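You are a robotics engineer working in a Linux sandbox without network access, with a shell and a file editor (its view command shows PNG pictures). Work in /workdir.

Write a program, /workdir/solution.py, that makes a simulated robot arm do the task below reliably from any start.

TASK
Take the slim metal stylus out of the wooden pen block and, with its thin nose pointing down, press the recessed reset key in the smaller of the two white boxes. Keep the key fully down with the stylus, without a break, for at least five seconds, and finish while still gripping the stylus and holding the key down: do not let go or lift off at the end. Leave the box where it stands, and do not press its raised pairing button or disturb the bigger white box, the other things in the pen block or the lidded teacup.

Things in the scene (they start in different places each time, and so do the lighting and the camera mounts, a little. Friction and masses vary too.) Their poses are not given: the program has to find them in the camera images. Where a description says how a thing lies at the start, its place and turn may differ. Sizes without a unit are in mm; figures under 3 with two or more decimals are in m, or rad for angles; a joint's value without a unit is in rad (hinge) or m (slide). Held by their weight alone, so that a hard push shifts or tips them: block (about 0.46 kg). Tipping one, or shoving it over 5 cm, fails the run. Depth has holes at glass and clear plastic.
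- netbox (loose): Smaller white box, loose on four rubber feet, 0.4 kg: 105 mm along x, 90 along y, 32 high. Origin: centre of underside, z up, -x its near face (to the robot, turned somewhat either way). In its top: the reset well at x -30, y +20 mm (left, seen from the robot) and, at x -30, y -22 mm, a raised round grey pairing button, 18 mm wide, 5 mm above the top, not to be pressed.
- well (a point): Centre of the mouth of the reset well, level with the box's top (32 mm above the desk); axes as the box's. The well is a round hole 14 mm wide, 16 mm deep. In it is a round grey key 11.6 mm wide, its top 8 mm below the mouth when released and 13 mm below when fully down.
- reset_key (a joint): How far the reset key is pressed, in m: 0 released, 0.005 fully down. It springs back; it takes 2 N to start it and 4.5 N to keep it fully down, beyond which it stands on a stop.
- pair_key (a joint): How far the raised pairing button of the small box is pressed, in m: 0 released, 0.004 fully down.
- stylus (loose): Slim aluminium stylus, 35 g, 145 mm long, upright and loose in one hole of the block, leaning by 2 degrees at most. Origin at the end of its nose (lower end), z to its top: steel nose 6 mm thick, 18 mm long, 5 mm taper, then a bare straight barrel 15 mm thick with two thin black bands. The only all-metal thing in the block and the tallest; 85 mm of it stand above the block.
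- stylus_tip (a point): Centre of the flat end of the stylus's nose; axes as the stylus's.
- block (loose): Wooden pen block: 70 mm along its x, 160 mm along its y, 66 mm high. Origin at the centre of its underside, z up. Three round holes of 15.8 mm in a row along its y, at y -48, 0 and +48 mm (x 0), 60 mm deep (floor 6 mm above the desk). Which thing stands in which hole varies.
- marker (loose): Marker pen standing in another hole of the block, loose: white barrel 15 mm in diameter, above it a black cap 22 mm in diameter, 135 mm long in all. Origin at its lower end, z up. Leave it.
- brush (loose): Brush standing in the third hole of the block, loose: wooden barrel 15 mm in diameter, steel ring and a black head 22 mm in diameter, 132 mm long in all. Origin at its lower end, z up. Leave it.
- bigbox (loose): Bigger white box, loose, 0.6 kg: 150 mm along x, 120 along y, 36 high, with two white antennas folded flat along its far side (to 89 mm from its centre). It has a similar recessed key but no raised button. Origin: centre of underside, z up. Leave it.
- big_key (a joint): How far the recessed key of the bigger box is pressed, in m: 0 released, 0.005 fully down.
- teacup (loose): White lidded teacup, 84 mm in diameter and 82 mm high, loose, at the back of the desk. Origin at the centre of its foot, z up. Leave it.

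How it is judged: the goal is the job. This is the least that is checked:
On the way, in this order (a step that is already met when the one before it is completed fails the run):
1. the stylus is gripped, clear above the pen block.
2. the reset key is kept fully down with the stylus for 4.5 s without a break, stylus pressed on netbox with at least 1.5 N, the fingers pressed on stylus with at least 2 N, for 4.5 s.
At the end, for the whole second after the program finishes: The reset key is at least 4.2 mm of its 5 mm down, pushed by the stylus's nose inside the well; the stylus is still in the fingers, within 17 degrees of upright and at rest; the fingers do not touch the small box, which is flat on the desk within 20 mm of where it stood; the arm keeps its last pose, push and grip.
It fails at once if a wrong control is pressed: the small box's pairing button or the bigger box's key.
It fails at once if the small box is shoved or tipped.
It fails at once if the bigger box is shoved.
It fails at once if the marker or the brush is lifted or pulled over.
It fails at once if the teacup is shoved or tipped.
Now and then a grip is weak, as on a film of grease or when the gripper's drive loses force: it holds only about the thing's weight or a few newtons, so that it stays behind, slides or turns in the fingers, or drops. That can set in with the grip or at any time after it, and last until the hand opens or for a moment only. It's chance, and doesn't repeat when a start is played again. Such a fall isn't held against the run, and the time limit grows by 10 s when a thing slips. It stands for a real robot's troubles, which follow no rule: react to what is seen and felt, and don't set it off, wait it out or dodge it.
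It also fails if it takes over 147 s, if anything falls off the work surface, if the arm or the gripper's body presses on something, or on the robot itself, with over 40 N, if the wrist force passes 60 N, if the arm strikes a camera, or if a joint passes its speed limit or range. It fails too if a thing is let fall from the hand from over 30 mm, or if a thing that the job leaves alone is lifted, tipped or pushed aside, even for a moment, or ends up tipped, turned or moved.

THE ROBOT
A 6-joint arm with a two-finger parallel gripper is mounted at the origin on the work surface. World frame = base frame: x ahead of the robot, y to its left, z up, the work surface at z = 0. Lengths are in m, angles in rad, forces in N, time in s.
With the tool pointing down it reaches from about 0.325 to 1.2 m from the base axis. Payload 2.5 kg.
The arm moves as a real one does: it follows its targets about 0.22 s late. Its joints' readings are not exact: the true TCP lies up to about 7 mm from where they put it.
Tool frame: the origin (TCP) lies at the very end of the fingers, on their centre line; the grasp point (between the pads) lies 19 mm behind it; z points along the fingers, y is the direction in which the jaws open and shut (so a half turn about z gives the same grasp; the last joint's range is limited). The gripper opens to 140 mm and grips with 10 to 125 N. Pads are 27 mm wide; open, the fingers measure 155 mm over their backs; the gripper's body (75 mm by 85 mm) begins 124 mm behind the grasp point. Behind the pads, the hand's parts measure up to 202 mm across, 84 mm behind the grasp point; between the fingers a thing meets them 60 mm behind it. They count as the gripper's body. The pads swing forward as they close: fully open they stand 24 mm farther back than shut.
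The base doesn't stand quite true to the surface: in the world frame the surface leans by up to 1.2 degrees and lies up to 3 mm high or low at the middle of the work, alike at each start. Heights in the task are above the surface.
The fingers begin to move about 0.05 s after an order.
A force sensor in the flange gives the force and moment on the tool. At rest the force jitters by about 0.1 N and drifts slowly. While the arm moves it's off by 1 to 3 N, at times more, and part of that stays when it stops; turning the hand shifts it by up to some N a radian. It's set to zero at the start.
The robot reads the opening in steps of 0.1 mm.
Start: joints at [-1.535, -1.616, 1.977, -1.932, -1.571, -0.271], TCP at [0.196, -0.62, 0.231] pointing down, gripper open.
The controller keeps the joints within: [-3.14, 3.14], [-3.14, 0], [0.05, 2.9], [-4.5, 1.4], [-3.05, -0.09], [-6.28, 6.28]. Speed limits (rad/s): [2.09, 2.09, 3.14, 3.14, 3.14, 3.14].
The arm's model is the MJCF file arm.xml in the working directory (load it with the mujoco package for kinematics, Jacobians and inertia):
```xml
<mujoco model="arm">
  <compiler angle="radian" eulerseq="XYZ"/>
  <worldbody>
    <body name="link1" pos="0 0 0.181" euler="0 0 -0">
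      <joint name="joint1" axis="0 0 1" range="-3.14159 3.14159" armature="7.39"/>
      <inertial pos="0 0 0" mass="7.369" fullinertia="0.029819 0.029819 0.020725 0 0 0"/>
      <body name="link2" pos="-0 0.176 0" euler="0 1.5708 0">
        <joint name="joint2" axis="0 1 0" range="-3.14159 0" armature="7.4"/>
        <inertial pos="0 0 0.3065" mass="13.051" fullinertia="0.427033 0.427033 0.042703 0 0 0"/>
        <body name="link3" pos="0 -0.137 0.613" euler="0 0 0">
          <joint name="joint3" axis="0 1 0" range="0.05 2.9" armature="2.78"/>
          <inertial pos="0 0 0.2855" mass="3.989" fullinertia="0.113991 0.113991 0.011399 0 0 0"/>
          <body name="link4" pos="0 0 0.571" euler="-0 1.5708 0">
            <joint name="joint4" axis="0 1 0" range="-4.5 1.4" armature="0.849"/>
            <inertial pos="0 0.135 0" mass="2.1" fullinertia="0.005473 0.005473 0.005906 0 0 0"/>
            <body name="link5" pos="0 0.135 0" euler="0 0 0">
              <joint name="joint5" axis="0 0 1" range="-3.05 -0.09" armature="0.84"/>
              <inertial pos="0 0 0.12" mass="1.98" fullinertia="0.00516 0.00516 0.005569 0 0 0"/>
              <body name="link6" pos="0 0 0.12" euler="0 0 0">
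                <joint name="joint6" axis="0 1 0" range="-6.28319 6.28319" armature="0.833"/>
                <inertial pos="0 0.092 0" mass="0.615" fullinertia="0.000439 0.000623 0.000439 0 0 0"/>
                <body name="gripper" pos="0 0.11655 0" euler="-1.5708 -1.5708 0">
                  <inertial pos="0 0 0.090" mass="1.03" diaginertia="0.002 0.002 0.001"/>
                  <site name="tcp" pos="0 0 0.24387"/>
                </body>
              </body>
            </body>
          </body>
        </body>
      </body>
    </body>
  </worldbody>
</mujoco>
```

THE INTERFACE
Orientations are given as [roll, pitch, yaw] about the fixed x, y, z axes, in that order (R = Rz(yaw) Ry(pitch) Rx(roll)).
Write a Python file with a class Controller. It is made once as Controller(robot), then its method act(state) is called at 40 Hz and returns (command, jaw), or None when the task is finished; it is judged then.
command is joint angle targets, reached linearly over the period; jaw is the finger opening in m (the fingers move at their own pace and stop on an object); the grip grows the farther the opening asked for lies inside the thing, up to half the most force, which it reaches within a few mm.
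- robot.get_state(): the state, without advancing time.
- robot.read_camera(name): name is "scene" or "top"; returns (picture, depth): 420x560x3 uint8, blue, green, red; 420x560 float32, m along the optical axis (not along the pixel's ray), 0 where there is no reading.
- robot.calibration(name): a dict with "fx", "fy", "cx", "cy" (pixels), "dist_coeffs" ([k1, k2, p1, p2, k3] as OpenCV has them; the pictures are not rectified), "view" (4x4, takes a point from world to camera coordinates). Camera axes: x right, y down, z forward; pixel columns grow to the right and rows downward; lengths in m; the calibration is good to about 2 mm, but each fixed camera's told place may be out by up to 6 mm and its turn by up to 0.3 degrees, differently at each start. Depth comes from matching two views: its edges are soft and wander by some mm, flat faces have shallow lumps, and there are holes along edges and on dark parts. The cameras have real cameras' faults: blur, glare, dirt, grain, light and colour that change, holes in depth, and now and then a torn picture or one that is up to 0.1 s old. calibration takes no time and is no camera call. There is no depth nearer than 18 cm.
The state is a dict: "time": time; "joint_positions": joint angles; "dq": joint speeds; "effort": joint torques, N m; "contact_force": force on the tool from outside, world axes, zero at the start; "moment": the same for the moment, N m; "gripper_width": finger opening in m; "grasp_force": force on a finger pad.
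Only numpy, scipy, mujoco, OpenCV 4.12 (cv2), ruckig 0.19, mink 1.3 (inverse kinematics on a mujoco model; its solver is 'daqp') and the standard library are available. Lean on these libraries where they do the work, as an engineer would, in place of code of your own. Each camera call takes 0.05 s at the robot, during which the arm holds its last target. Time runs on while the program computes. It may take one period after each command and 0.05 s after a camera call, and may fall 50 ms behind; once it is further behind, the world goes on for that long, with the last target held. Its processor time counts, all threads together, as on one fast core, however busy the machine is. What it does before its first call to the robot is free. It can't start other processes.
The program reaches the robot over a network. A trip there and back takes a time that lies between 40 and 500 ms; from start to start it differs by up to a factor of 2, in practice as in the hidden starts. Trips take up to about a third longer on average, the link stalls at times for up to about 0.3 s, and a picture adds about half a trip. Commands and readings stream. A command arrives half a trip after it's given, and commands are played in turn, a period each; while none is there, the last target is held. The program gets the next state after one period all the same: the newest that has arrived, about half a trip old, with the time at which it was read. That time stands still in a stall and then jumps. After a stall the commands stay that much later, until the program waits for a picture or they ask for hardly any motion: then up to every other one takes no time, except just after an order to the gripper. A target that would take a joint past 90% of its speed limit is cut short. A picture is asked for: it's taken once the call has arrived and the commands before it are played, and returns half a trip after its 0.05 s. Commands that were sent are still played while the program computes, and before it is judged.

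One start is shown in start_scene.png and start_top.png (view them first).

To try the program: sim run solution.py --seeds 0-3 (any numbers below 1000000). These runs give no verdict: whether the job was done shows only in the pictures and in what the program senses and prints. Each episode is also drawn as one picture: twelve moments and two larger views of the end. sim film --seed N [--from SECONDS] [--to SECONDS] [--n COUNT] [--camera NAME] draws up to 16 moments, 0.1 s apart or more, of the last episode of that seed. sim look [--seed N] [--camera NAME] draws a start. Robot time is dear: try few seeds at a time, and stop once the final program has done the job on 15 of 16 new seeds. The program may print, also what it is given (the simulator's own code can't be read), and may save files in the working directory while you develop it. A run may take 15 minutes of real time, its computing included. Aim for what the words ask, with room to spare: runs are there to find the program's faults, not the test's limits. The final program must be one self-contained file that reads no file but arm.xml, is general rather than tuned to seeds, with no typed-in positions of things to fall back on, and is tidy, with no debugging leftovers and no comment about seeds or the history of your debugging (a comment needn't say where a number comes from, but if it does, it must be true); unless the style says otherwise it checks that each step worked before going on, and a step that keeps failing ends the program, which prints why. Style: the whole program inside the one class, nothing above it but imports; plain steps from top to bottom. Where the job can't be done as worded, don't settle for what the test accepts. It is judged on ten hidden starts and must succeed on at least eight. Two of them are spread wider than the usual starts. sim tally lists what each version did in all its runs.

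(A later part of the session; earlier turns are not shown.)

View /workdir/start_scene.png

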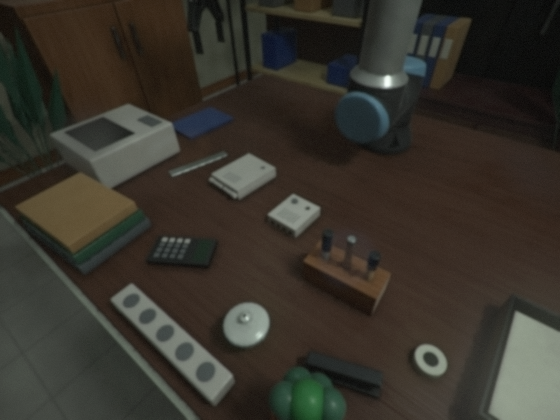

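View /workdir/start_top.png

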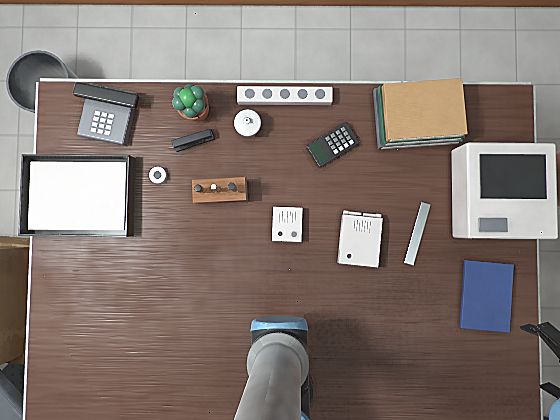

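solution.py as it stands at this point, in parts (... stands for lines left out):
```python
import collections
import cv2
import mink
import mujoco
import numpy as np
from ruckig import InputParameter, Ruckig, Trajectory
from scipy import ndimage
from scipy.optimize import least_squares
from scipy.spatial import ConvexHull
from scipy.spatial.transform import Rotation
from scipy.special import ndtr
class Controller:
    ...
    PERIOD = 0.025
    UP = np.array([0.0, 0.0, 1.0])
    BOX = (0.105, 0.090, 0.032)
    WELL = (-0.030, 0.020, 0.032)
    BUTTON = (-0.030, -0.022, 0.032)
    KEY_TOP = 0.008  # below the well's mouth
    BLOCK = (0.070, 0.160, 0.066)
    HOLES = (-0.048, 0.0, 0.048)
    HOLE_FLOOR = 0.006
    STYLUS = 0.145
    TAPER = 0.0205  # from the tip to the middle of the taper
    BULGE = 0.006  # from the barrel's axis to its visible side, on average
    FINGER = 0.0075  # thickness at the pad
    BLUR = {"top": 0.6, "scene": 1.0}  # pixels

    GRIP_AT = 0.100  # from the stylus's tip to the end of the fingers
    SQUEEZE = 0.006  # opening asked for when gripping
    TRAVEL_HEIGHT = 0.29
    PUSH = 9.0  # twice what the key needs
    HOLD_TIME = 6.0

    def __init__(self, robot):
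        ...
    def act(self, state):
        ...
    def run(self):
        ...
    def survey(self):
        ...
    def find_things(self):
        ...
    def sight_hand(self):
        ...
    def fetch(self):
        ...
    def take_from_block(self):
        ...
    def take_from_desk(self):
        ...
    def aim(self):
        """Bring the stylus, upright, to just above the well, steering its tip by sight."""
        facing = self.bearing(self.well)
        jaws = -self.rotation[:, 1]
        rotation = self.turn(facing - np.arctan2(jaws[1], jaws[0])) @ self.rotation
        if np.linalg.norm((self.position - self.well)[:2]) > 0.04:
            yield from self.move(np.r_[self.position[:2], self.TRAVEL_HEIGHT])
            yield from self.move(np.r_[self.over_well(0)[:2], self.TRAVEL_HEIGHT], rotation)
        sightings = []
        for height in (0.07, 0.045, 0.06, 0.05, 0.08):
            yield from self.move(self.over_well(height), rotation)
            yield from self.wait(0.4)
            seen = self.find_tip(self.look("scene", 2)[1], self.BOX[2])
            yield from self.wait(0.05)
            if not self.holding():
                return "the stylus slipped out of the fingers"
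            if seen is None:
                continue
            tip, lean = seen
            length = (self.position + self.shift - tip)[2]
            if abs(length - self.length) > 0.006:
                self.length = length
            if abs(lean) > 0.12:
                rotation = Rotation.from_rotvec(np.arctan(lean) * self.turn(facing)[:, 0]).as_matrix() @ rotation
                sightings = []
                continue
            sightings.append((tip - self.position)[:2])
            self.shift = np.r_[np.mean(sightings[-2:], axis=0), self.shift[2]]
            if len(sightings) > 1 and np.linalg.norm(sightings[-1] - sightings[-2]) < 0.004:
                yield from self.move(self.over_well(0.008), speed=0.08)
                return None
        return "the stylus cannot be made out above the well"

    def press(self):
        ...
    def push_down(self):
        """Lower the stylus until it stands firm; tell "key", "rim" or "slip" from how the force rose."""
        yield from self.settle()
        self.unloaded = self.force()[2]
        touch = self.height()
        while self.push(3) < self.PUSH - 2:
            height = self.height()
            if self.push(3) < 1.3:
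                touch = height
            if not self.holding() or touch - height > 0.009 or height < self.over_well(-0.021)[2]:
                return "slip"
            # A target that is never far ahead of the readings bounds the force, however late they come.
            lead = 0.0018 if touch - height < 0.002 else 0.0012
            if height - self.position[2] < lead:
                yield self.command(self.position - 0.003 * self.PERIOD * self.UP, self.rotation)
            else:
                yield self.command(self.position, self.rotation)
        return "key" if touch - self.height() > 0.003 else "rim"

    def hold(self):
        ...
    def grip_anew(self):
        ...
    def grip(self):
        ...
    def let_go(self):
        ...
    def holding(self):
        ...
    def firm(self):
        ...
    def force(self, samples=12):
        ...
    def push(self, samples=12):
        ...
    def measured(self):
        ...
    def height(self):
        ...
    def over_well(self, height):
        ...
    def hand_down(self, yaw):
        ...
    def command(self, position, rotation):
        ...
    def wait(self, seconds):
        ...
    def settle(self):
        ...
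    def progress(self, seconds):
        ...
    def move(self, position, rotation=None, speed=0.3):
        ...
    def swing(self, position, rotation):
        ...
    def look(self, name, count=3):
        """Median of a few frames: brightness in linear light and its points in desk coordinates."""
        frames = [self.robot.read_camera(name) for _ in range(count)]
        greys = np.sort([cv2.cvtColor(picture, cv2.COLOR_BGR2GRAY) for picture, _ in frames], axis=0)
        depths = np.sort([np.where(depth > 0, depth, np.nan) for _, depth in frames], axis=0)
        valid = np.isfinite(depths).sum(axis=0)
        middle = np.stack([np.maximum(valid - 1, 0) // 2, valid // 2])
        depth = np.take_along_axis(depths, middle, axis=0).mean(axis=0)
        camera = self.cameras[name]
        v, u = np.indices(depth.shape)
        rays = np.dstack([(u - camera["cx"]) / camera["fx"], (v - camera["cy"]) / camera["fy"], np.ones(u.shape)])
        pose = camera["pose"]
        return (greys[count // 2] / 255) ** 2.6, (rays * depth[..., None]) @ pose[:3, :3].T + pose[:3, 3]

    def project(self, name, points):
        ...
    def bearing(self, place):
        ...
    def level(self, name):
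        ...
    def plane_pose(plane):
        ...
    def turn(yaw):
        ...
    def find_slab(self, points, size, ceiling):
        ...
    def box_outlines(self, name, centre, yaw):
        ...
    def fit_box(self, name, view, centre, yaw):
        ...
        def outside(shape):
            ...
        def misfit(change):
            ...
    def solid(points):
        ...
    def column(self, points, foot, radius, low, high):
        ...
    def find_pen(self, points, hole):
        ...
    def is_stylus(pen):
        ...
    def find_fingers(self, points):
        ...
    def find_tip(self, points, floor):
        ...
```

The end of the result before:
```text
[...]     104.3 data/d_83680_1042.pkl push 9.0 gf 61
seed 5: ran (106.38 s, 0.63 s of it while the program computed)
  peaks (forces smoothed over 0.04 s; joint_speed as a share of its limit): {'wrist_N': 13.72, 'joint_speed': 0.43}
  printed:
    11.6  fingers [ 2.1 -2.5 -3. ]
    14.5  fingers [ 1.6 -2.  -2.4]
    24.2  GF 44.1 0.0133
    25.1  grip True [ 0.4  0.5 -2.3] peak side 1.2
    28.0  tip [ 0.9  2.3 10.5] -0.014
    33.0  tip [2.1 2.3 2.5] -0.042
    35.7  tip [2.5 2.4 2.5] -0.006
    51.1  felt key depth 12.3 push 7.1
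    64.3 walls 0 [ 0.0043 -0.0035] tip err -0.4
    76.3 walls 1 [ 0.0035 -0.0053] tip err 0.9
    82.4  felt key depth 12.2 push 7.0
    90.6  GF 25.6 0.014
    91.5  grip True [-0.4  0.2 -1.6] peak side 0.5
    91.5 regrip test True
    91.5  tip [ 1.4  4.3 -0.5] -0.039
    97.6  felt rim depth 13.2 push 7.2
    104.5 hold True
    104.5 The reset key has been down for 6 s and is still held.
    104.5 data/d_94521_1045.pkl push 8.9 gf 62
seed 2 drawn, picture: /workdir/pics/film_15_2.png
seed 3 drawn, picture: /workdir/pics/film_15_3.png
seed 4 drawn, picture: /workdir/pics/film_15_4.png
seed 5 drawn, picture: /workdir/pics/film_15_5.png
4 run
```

```bash
cd /workdir; cat > t2.py <<'E'
import pickle,glob,numpy as np
from scipy import ndimage as ni
from solution import Controller as C
np.set_printoptions(precision=1,suppress=True,linewidth=160)
truth={'296939':(2.8,1.8),'84169':(.8,1.6),'83680':(2.1,2),'94521':(-.4,.9)}
for f in sorted(glob.glob('data/d_*')):
    cam,pics,log,k=pickle.load(open(f,'rb')); c=C.__new__(C); c.cameras=cam
    print(f,truth[f.split('_')[1]])
    top=pics[2][5]; b=c.find_slab(top[1],c.BOX,.043); b,y,_=c.fit_box('top',top,*b)
    cen=k['well']-c.turn(y)@c.WELL; A=c.turn(c.bearing(cen))
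    for n,t,pos,sh,L,(g,P) in [pics[3]]+pics[4:6]:
        loc=(P-cen)@c.turn(y); m=(abs(loc[...,0])<.035)&(abs(loc[...,1])<.03)
        print('  top z',round(np.median(P[m][:,2])*1e3,1),[((c.fit_box('scene',(g.astype(float)**(ga/2.6),P),cen,y)[0]-cen)@A*1e3)[:2] for ga in(1,1.8,2.6,3.5)])
    for n,t,pos,sh,L,(g,P) in pics[4:6]+pics[8:10]:
        A=c.turn(c.bearing(pos)); pad=c.column(P,pos+k['block_shift'],.03,.003,.025); x=np.median(pad[:,0])
        ys=np.linspace(-.025,.025,101); Q=np.array([[[x,yy,z] for yy in ys] for z in np.linspace(.006,.022,9)])@A.T+pos+k['block_shift']
        uv=c.project('scene',Q); pr=ni.map_coordinates(g,[uv[...,1],uv[...,0]],order=3).mean(0); d=np.gradient(pr)
        l=np.maximum(-d[:50],0)**2; r=np.maximum(d[50:],0)**2
        print('   pad x',round(x*1e3-7.5,1),'depth y',round(pad[:,1].mean()*1e3,1),'colour y',round((l@ys[:50]/l.sum()+r@ys[50:]/r.sum())*500,1))
E
python t2.py
```

```text
data/d_296939_941.pkl (2.8, 1.8)
  top z 32.6 [array([-2.5,  0.6]), array([-1.3,  0.3]), array([-0.4,  0.1]), array([ 0. , -0.1])]
  top z 32.4 [array([-2.3,  0.6]), array([-1.2,  0.3]), array([-0.3,  0.1]), array([ 0.3, -0.1])]
  top z 32.4 [array([-3.5,  0.8]), array([-2.3,  0.5]), array([-1.2,  0.3]), array([-0.3,  0. ])]
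   pad x 0.3 depth y 0.1 colour y 0.0
   pad x -0.1 depth y -0.2 colour y -0.1
   pad x 6.7 depth y -0.8 colour y -5.1
   pad x 5.4 depth y -1.2 colour y -4.4
data/d_83680_1042.pkl (2.1, 2)
  top z 32.0 [array([1.6, 0.7]), array([0.7, 0.3]), array([0., 0.]), array([-0.6, -0.1])]
  top z 31.7 [array([1.2, 0.4]), array([ 0.4, -0. ]), array([-0.2, -0.2]), array([-0.7, -0.4])]
  top z 31.4 [array([1.7, 0.3]), array([ 1., -0.]), array([ 0.4, -0.2]), array([-0. , -0.4])]
   pad x 0.2 depth y -0.6 colour y 1.7
   pad x -0.1 depth y 0.3 colour y 1.7
   pad x 10.1 depth y -2.7 colour y -0.5
   pad x 9.5 depth y -1.9 colour y -0.3
data/d_84169_930.pkl (0.8, 1.6)
  top z 33.2 [array([-2.4, -0.5]), array([-1.3, -0.1]), array([0., 0.]), array([ 1.8, -0.1])]
  top z 33.1 [array([-2.2, -0.6]), array([-1.4, -0.2]), array([-0.2,  0.1]), array([ 1.7, -0.1])]
  top z 33.3 [array([-2.4, -0.5]), array([-1.7, -0.1]), array([-0.4,  0.1]), array([ 1.6, -0.1])]
   pad x -0.2 depth y 0.6 colour y 0.8
   pad x 0.4 depth y -0.8 colour y 0.9
   pad x 7.9 depth y -2.5 colour y -1.7
   pad x 6.9 depth y -2.0 colour y 0.2
data/d_94521_1045.pkl (-0.4, 0.9)
  top z 31.8 [array([-0.5, -0.2]), array([-0.3, -0.2]), array([-0., -0.]), array([0.4, 0.2])]
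  top z 32.1 [array([ 0.6, -1.1]), array([ 1., -1.]), array([ 1.3, -0.8]), array([ 1.8, -0.4])]
  top z 32.1 [array([ 0.7, -1. ]), array([ 1.1, -0.8]), array([ 1.6, -0.5]), array([ 2. , -0.2])]
   pad x 0.2 depth y -0.3 colour y 1.1
   pad x -0.1 depth y 0.3 colour y 1.2
   pad x 8.8 depth y -0.4 colour y 1.2
   pad x 7.4 depth y -1.1 colour y 1.2
```

```bash
cd /workdir; cat > ed.py <<'E'
def edit(*pairs):
    s=open('solution.py').read()
    for a,b in pairs:
        assert s.count(a)==1,(s.count(a),a)
        s=s.replace(a,b)
    open('solution.py','w').write(s)
E
python - <<'E'
from ed import edit
edit(("BULGE = 0.006 ","BULGE = 0.0055 "),
('''1.0}  # pixels
''','''1.0}  # pixels
    DEPTH_SKEW = 0.55  # pixels by which outlines in the depth lie left of those in the picture
'''),
('''        v, u = np.indices(depth.shape)
''','''        v, u = np.indices(depth.shape)
        u = u + self.DEPTH_SKEW
'''),
("if abs(length - self.length) > 0.006:","if length > self.length + 0.006:"),
("height < self.over_well(-0.021)[2]","touch < self.over_well(-0.02)[2]"),
('''stylus"
                continue
            rise''','''stylus"
                yield from self.move(self.position + 0.003 * self.UP, speed=0.02)
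                continue
            rise'''))
E
rm data/d_*; cat solution.py suffix.py > dev.py; sim run dev.py --seeds 6-13
```

```text
seed 6: ran (52.65 s, 0.65 s of it while the program computed)
  peaks (forces smoothed over 0.04 s; joint_speed as a share of its limit): {'wrist_N': 13.63, 'joint_speed': 0.42}
  printed:
    9.1  fingers [ 2.5  2.  -4.9]
    11.3  fingers [ 2.6  2.  -2.4]
    19.8  GF 32.3 0.0137
    20.9  grip True [-0.1  0.2 -2.4] peak side 0.6
    23.8  tip [-0.   0.2 -5.5] 0.006
    28.4  tip [ 1.6 -0.  -2.5] -0.022
    30.8  tip [ 2.2  0.7 -1.5] -0.029
    43.9  felt key depth 13.5 push 7.0
    50.9 The reset key has been down for 6 s and is still held.
    50.9 data/d_315507_508.pkl push 9.0 gf 62
seed 7: ran (60.22 s, 0.63 s of it while the program computed)
  peaks (forces smoothed over 0.04 s; joint_speed as a share of its limit): {'wrist_N': 14.61, 'joint_speed': 0.41}
  printed:
    11.4  fingers [-3.9  1.3 -4.9]
    14.2  fingers [-3.9  2.5 -4.8]
    24.2  GF 25.1 0.014
    25.3  grip True [ 0.   0.2 -2.1] peak side 1.7
    28.1  tip [0.6 0.9 4.5] 0.022
    32.6  tip [ 1.8  1.2 -2.5] -0.008
    35.5  tip [ 1.4  1.5 -1.5] -0.006
    51.3  felt key depth 12.9 push 7.2
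    58.3 The reset key has been down for 6 s and is still held.
    58.3 data/d_143060_582.pkl push 8.9 gf 62
seed 8: ran (72.68 s, 0.75 s of it while the program computed)
  peaks (forces smoothed over 0.04 s; joint_speed as a share of its limit): {'wrist_N': 13.6, 'joint_speed': 0.38}
  printed:
    10.2  fingers [ 2.5 -0.8 -2.8]
    12.6  fingers [ 2.1 -0.5 -2.6]
    21.0  GF 27.5 0.0139
    22.1  grip True [ 0.2  0.6 -2.2] peak side 1.0
    22.9  GF 10.6 0.0145
    24.9  tip [-0.4  0.4  4.5] 0.014
    30.3 Trying again: the stylus slipped on its way out of the block.
    38.6  GF 25.9 0.014
    39.8  grip True [ 0.3 -0.3 -1.2] peak side 0.9
    42.6  tip [-0.1  0.6 -0.5] 0.005
    48.1  tip [-0.7  1.3  1.5] -0.009
    50.4  tip [ 0.1  1.3 -1.5] -0.018
    63.8  felt key depth 14.2 push 7.2
    70.9 The reset key has been down for 6 s and is still held.
    70.9 data/d_427903_708.pkl push 9.0 gf 62
seed 9: ran (59.93 s, 0.71 s of it while the program computed)
  peaks (forces smoothed over 0.04 s; joint_speed as a share of its limit): {'wrist_N': 14.84, 'joint_speed': 0.37}
  printed:
    11.7  fingers [-3.4  1.8 -3.5]
    14.2  fingers [-3.7  3.1 -5.9]
    23.6  GF 25.5 0.014
    24.7  grip True [ 0.1  0.1 -1.7] peak side 1.3
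    27.5  tip [ 0.4  0.2 -0.5] 0.008
    33.0  tip [ 2.3  0.  -0.5] 0.002
    35.8  tip [1.8 1.4 3.5] -0.008
    51.0  felt key depth 12.4 push 7.1
    58.0 The reset key has been down for 6 s and is still held.
    58.0 data/d_15437_580.pkl push 9.0 gf 62
seed 10: ran (60.34 s, 0.6 s of it while the program computed)
  peaks (forces smoothed over 0.04 s; joint_speed as a share of its limit): {'wrist_N': 14.51, 'joint_speed': 0.46}
  printed:
    11.9  fingers [ 0.3  2.1 -2.1]
    14.7  fingers [-1.4  2.8 -2.6]
    24.3  GF 25.7 0.014
    25.3  grip True [-0.1 -0.4 -1.7] peak side 0.9
    28.1  tip [-1.5  0.2 -1.5] -0.01
    33.1  tip [ 0.3 -0.5 -1.5] -0.025
    36.1  tip [ 0.3  0.2 -0.5] 0.006
    51.4  felt key depth 12.2 push 7.0
    58.4 The reset key has been down for 6 s and is still held.
    58.4 data/d_386038_584.pkl push 8.9 gf 62
seed 11: ran (65.02 s, 0.61 s of it while the program computed)
  peaks (forces smoothed over 0.04 s; joint_speed as a share of its limit): {'wrist_N': 13.25, 'joint_speed': 0.38}
  printed:
    11.7  fingers [-2.1 -2.  -6.2]
    14.5  fingers [-2.  -2.5 -5.8]
    24.0  GF 25.2 0.014
    24.9  GF 18.6 0.0142
    25.1 The grip is weak: opening and gripping again.
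    27.2  GF 27.2 0.0139
    28.3  grip True [ 0.7 -0.8 -1.8] peak side 1.1
    31.1  tip [1.3 1.  0.5] -0.014
    37.5  tip [4.5 1.7 0.5] -0.03
    40.2  tip [ 4.7  1.8 -1.5] -0.032
    56.1  felt key depth 13.4 push 7.1
    63.2 The reset key has been down for 6 s and is still held.
    63.2 data/d_39894_631.pkl push 9.1 gf 62
seed 12: ran (61.89 s, 0.58 s of it while the program computed)
  peaks (forces smoothed over 0.04 s; joint_speed as a share of its limit): {'wrist_N': 14.63, 'joint_speed': 0.46}
  printed:
    11.6  fingers [-2.2  0.2 -4.3]
    14.4  fingers [-4.5 -0.3 -4.3]
    24.1  GF 27.9 0.0139
    25.1  grip True [ 0.4  3.2 -5. ] peak side 3.4
    29.1  tip [ 1.   0.6 11.5] -0.019
    34.4  tip [ 0.4 -1.1  2.5] -0.015
    37.2  tip [1.2 0.2 3.5] -0.033
    53.0  felt key depth 13.3 push 7.1
    60.0 The reset key has been down for 6 s and is still held.
    60.0 data/d_208106_600.pkl push 9.0 gf 62
seed 13: ran (60.38 s, 0.59 s of it while the program computed)
  peaks (forces smoothed over 0.04 s; joint_speed as a share of its limit): {'wrist_N': 14.37, 'joint_speed': 0.41}
  printed:
    11.3  fingers [-1.5  2.8 -5.2]
    14.0  fingers [-0.8  2.6 -6.4]
    23.7  GF 26.7 0.0139
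    24.7  grip True [ 0.3  1.  -2.6] peak side 1.3
    28.1  tip [-0.6  0.4  1.5] -0.01
    32.9  tip [1.  0.7 1.5] 0.038
    35.9  tip [1.5 1.4 1.5] -0.017
    51.5  felt key depth 13.4 push 7.1
    58.5 The reset key has been down for 6 s and is still held.
    58.5 data/d_23947_585.pkl push 9.0 gf 62
seed 6 drawn, picture: /workdir/pics/film_23_6.png
seed 7 drawn, picture: /workdir/pics/film_23_7.png
seed 8 drawn, picture: /workdir/pics/film_23_8.png
seed 9 drawn, picture: /workdir/pics/film_23_9.png
seed 10 drawn, picture: /workdir/pics/film_23_10.png
seed 11 drawn, picture: /workdir/pics/film_23_11.png
seed 12 drawn, picture: /workdir/pics/film_23_12.png
seed 13 drawn, picture: /workdir/pics/film_23_13.png
8 run
```

```bash
cd /workdir; cat > lg.py <<'E'
import pickle,sys,glob,numpy as np
f,a,b,k=sys.argv[1],float(sys.argv[2]),float(sys.argv[3]),int(sys.argv[4])
cam,pics,log,K=pickle.load(open(glob.glob(f'data/d_{f}*')[0],'rb')); print(K)
for s,p,m,j in [l for l in log if a<l[0]['time']<b][::k]: print(round(s['time'],2),(p*1e3).round(1),round(m[2]*1e3,1),round(j*1e3,1),round(s['gripper_width']*1e3,1),round(s['grasp_force'],2),s['contact_force'].round(1))
E
python lg.py 427903 22 30 12; python lg.py 208106 22.8 29 6; python lg.py 143060 37 54 14
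```

View /workdir/pics/film_23_12.png

```text
{'well': array([ 0.61862883, -0.1911039 ,  0.032     ]), 'hole': array([0.55568967, 0.33642366, 0.        ]), 'block_yaw': np.float64(0.20943951023931956), 'block_shift': array([ 0.0022785 , -0.00066885, -0.00268373])}
22.02 [553.7 337.3 108.7] 108.8 6.0 12.9 60.71 [-1.4  0.7  2.7]
22.41 [553.7 337.3 111.3] 108.8 6.0 12.9 60.71 [-1.3  0.7  2.6]
22.62 [553.7 337.3 123.5] 108.8 6.0 12.9 60.71 [-1.2  0.7  2.7]
22.94 [553.7 337.3 138.5] 109.8 6.0 14.7 6.02 [-0.2  0.9  0.1]
23.3 [553.7 337.3 153.5] 120.7 6.0 14.7 5.47 [-0.6  0.8 -1. ]
23.57 [553.7 337.3 168.5] 133.3 6.0 14.7 5.47 [-0.4  0.4 -0.3]
23.82 [553.7 337.3 183.5] 145.6 6.0 14.7 5.47 [ 0.3  0.6 -0.7]
24.12 [553.7 337.3 197.7] 160.5 6.0 14.7 5.47 [-0.   0.4 -0.8]
24.47 [553.7 337.3 203.6] 178.0 6.0 14.7 5.47 [0.3 1.2 0.4]
24.69 [553.7 337.3 203.7] 187.6 6.0 14.7 5.47 [-0.6  0.7 -1. ]
25.8 [553.7 337.3 203.5] 203.6 6.0 14.7 5.47 [-0.2  0.8 -0.9]
26.06 [553.7 337.3 198.4] 203.6 6.0 14.7 5.47 [-0.5  0.7 -0.4]
26.44 [553.7 337.3 186.9] 203.6 6.0 14.7 5.47 [-0.2  0.6 -0.4]
26.73 [553.7 337.3 174.9] 202.2 6.0 14.7 5.47 [-0.6  0.8 -0.1]
27.0 [553.7 337.3 162.9] 195.5 6.0 14.7 5.47 [-0.7  1.3  0.2]
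27.35 [553.7 337.3 150.9] 182.1 6.0 14.7 5.47 [0.2 1.  0.5]
27.67 [553.7 337.3 138.9] 169.4 6.0 14.7 5.47 [-0.7  1.2  0.6]
27.98 [553.7 337.3 126.9] 157.1 6.0 14.7 5.47 [-0.6  0.9 -0. ]
28.24 [553.7 337.3 119.4] 146.4 6.0 14.7 5.47 [-0.6  0.7  0.2]
28.56 [553.7 337.3 118.7] 133.8 6.0 14.7 5.47 [-0.3  0.6 -0.1]
28.77 [553.7 337.3 118.7] 126.0 45.0 14.7 5.48 [-0.2  0.8 -0.2]
29.12 [553.7 337.3 118.7] 119.4 45.0 14.7 5.48 [-0.3  0.7  0.2]
29.46 [553.7 337.3 118.7] 118.7 45.0 44.6 0.0 [-0.4  0.5  0.5]
29.74 [553.7 337.3 118.7] 118.7 45.0 45.0 0.0 [-0.3  0.7  0.4]
{'well': array([ 0.44490186, -0.10750378,  0.032     ]), 'hole': array([0.40589132, 0.2704639 , 0.        ]), 'block_yaw': np.float64(-0.2617993877991494), 'block_shift': array([-3.33662080e-03, -4.45852684e-05, -4.30789482e-03])}
22.81 [409.2 270.5 110.3] 110.3 22.0 26.0 0.0 [-0.6  1.4  0.6]
22.98 [409.2 270.5 110.3] 110.3 19.6 24.7 0.0 [-0.7  1.4  0.5]
23.12 [409.2 270.5 110.3] 110.3 17.2 24.0 0.0 [-0.6  1.5  0.9]
23.27 [409.2 270.5 110.3] 110.3 14.8 24.0 0.0 [-0.9  1.1  0.7]
23.47 [409.2 270.5 110.3] 110.3 12.4 22.6 0.0 [-0.7  1.5  0.5]
23.6 [409.2 270.5 110.3] 110.3 10.0 20.5 0.0 [-0.7  1.4  0.4]
23.74 [409.2 270.5 110.3] 110.3 7.6 18.3 0.0 [-0.6  1.2  0.5]
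23.91 [409.2 270.5 110.3] 110.3 6.0 15.8 1.14 [-1.3  1.8  1.4]
24.06 [409.2 270.5 110.3] 110.3 6.0 14.1 22.48 [-3.1  1.7  3.7]
24.2 [409.2 270.5 110.3] 110.4 6.0 13.0 56.03 [-3.6  1.8  5.8]
24.32 [409.2 270.5 110.3] 110.4 6.0 12.8 60.71 [-3.8  2.1  5.6]
24.48 [409.2 270.5 110.3] 110.4 6.0 12.8 60.71 [-3.8  1.9  5.8]
24.67 [409.2 270.5 110.3] 110.4 6.0 12.8 60.71 [-3.7  1.9  5.9]
24.8 [409.2 270.5 110.3] 110.4 6.0 12.8 60.71 [-3.3  1.8  5.7]
24.93 [409.2 270.5 110.3] 110.4 6.0 12.8 60.71 [-3.7  1.9  5.6]
25.08 [409.2 270.5 110.3] 110.4 6.0 12.8 60.71 [-3.9  1.8  5.5]
25.22 [409.1 270.5 110.3] 110.4 6.0 12.8 60.71 [-3.7  1.8  5.8]
25.36 [409.  270.6 110.3] 110.4 6.0 12.8 60.71 [-3.8  1.9  5.6]
25.51 [408.8 270.6 110.3] 110.4 6.0 12.8 60.71 [-3.8  2.   5.9]
25.62 [408.7 270.7 110.3] 110.4 6.0 12.8 60.71 [-3.5  1.9  5.7]
25.78 [408.6 270.7 110.3] 110.4 6.0 12.8 60.71 [-3.9  1.9  5.8]
26.02 [408.4 270.7 110.3] 110.4 6.0 12.8 60.7 [-3.3  1.9  5.1]
26.13 [408.3 270.8 110.3] 110.5 6.0 12.8 60.71 [-2.5  1.9  4.8]
26.28 [408.1 270.8 110.3] 110.5 6.0 12.8 60.7 [-1.8  1.4  4.3]
26.46 [408.  270.8 110.3] 110.5 6.0 12.8 60.7 [-1.1  1.3  3.5]
26.58 [408.  270.8 110.6] 110.5 6.0 12.8 60.7 [-0.7  1.4  3.2]
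26.76 [408.  270.8 112.9] 110.5 6.0 12.8 60.69 [-0.4  1.1  2.5]
26.91 [408.1 270.8 118. ] 110.5 6.0 12.8 60.69 [-0.   0.7  2.6]
27.07 [408.2 270.8 125.1] 110.5 6.0 12.8 60.71 [-0.1  1.   2.3]
27.2 [408.3 270.8 132.6] 110.5 6.0 12.8 60.71 [0.1 1.7 1.8]
27.36 [408.4 270.7 140.1] 110.9 6.0 12.8 60.69 [ 0.9  1.5 -0.9]
27.51 [408.5 270.7 147.6] 113.0 6.0 12.8 60.71 [ 0.3  1.3 -0.9]
27.56 [408.6 270.7 155.1] 114.2 6.0 12.8 60.71 [ 0.1  1.  -1.2]
27.71 [408.7 270.7 162.6] 119.5 6.0 12.8 60.74 [-0.8  1.  -1. ]
27.81 [408.8 270.6 170.1] 123.8 6.0 12.8 60.75 [-1.   1.2 -0.9]
28.06 [408.9 270.6 177.6] 136.0 6.0 12.8 60.74 [-0.4  0.7 -0.8]
28.23 [409.  270.6 185.1] 144.6 6.0 12.8 60.74 [-0.4  1.4 -0.7]
28.41 [409.1 270.6 192.6] 153.1 6.0 12.8 60.74 [-0.1  1.2 -0.8]
28.55 [409.1 270.5 199.3] 160.1 6.0 12.8 60.74 [-0.8  1.1 -0.3]
28.67 [409.2 270.5 203.6] 165.9 6.0 12.8 60.74 [-0.7  1.3 -0.6]
28.86 [409.2 270.5 205.2] 175.5 6.0 12.8 60.74 [-0.9  1.4 -0.4]
{'well': array([0.49616349, 0.06057699, 0.032     ]), 'hole': array([0.43989107, 0.18944364, 0.        ]), 'block_yaw': np.float64(-0.20943951023931956), 'block_shift': array([-0.00389408,  0.00188496, -0.00488092])}
37.37 [499.1  56.7 181.9] 181.8 6.0 12.7 60.79 [-0.2  0.5 -0.1]
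37.72 [499.1  56.7 175.5] 181.8 6.0 12.7 60.79 [-0.3  0.5 -0.2]
38.06 [499.3  56.7 153.6] 181.8 6.0 12.7 60.79 [-0.2  0.3 -0. ]
38.41 [499.3  56.7 144.9] 178.1 6.0 12.7 60.79 [-0.5  0.5  0.5]
38.77 [499.3  56.7 144.9] 161.0 6.0 12.7 60.79 [0.2 0.4 0.6]
39.12 [499.3  56.7 144.9] 147.3 6.0 12.7 60.79 [0.1 0.7 0. ]
39.42 [499.3  56.7 144.9] 145.0 6.0 12.7 60.79 [-0.8  0.5 -0.2]
39.8 [499.3  56.7 144.9] 144.9 6.0 12.7 60.79 [-0.5  0.4 -0.1]
40.14 [499.3  56.7 143.9] 144.8 6.0 12.7 60.79 [-0.7  0.5 -0. ]
40.52 [499.3  56.7 143. ] 144.8 6.0 12.7 60.79 [-0.7  0.4  0.1]
40.85 [499.3  56.7 142.4] 144.2 6.0 12.7 60.79 [-0.4  0.2 -0. ]
41.19 [499.3  56.7 141.4] 143.3 6.0 12.7 60.79 [-0.2 -0.3  0.1]
41.52 [499.3  56.7 140.8] 142.7 6.0 12.7 60.79 [-0.7  0.2  0.2]
41.92 [499.3  56.7 140. ] 141.8 6.0 12.7 60.79 [-0.5  0.4 -0.2]
42.26 [499.3  56.7 139.2] 141.0 6.0 12.7 60.79 [-0.5  0.3 -0.2]
42.61 [499.3  56.7 138.4] 140.2 6.0 12.7 60.79 [-0.6  0.2 -0.4]
42.96 [499.3  56.7 137.7] 139.5 6.0 12.7 60.79 [-0.7 -0.1 -0.4]
43.3 [499.3  56.7 136.7] 138.6 6.0 12.7 60.79 [-0.6  0.4 -0.2]
43.64 [499.3  56.7 136.3] 137.8 6.0 12.7 60.79 [-0.8  0.6 -1. ]
44.02 [499.3  56.7 135.5] 137.3 6.0 12.7 60.79 [-0.9  0.7 -0.8]
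44.34 [499.3  56.7 134.8] 136.6 6.0 12.7 60.79 [-0.7  0.7  0.2]
44.73 [499.3  56.7 133.9] 135.7 6.0 12.7 60.79 [-0.6  0.4 -0.4]
45.0 [499.3  56.7 133.3] 135.1 6.0 12.7 60.79 [-0.4  0.1 -0.2]
45.4 [499.3  56.7 132.4] 134.1 6.0 12.7 60.79 [-0.4  0.6 -0.3]
45.72 [499.3  56.7 131.5] 133.4 6.0 12.7 60.79 [-0.1  0.7 -0.4]
45.97 [499.3  56.7 131.1] 132.9 6.0 12.7 60.79 [-0.2  0.5 -0.3]
46.48 [499.3  56.7 130.3] 131.9 6.0 12.7 60.79 [-0.5  0.3 -0.6]
46.76 [499.3  56.7 129.4] 131.2 6.0 12.7 60.79 [-0.3  0.4 -0.5]
47.08 [499.3  56.7 129. ] 130.8 6.0 12.7 60.79 [-0.4  0.5 -0.7]
47.5 [499.3  56.7 128. ] 129.7 6.0 12.7 60.79 [-0.2  0.3 -0.2]
47.85 [499.3  56.7 127.3] 129.2 6.0 12.7 60.99 [-0.4  0.6  1.5]
48.19 [499.3  56.7 126.7] 128.5 6.0 12.7 61.03 [-1.1  1.1  1.8]
48.55 [499.3  56.7 126.1] 127.6 6.0 12.7 61.08 [-0.9  0.9  2.1]
48.8 [499.3  56.7 125.4] 127.2 6.0 12.7 61.1 [-0.8  0.8  2.7]
49.2 [499.3  56.7 125.4] 126.6 6.0 12.7 61.13 [-0.8  0.5  3. ]
49.61 [499.3  56.7 124.6] 125.7 6.0 12.7 61.18 [-1.   0.6  3.7]
49.93 [499.3  56.7 124.3] 125.6 6.0 12.7 61.19 [-0.7  0.5  3.5]
50.28 [499.3  56.7 124. ] 125.3 6.0 12.7 61.21 [-0.7  0.8  4.2]
50.66 [499.3  56.7 123.4] 124.6 6.0 12.7 61.24 [-0.8  0.6  4.3]
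51.0 [499.3  56.7 123.2] 124.4 6.0 12.7 61.25 [-1.3  0.7  4.6]
51.32 [499.3  56.7 122.8] 124.0 6.0 12.7 61.62 [-1.9  1.1  8.2]
51.71 [499.3  56.7 122.8] 123.9 6.0 12.7 61.86 [-2.2  1.  10.7]
52.03 [499.3  56.7 122.8] 123.7 6.0 12.7 62.22 [-2.9  0.5 14.5]
52.38 [499.3  56.7 122.8] 123.7 6.0 12.7 62.23 [-2.4  0.5 14.1]
52.69 [499.3  56.7 122.9] 123.7 6.0 12.7 62.23 [-2.5  0.7 14.1]
53.12 [499.3  56.7 123. ] 123.7 6.0 12.7 62.21 [-2.3  0.6 13.8]
53.45 [499.3  56.7 123.1] 123.7 6.0 12.7 62.15 [-2.6  0.8 13.1]
53.8 [499.3  56.7 123.1] 123.8 6.0 12.7 62.04 [-2.1  0.9 12.5]
```

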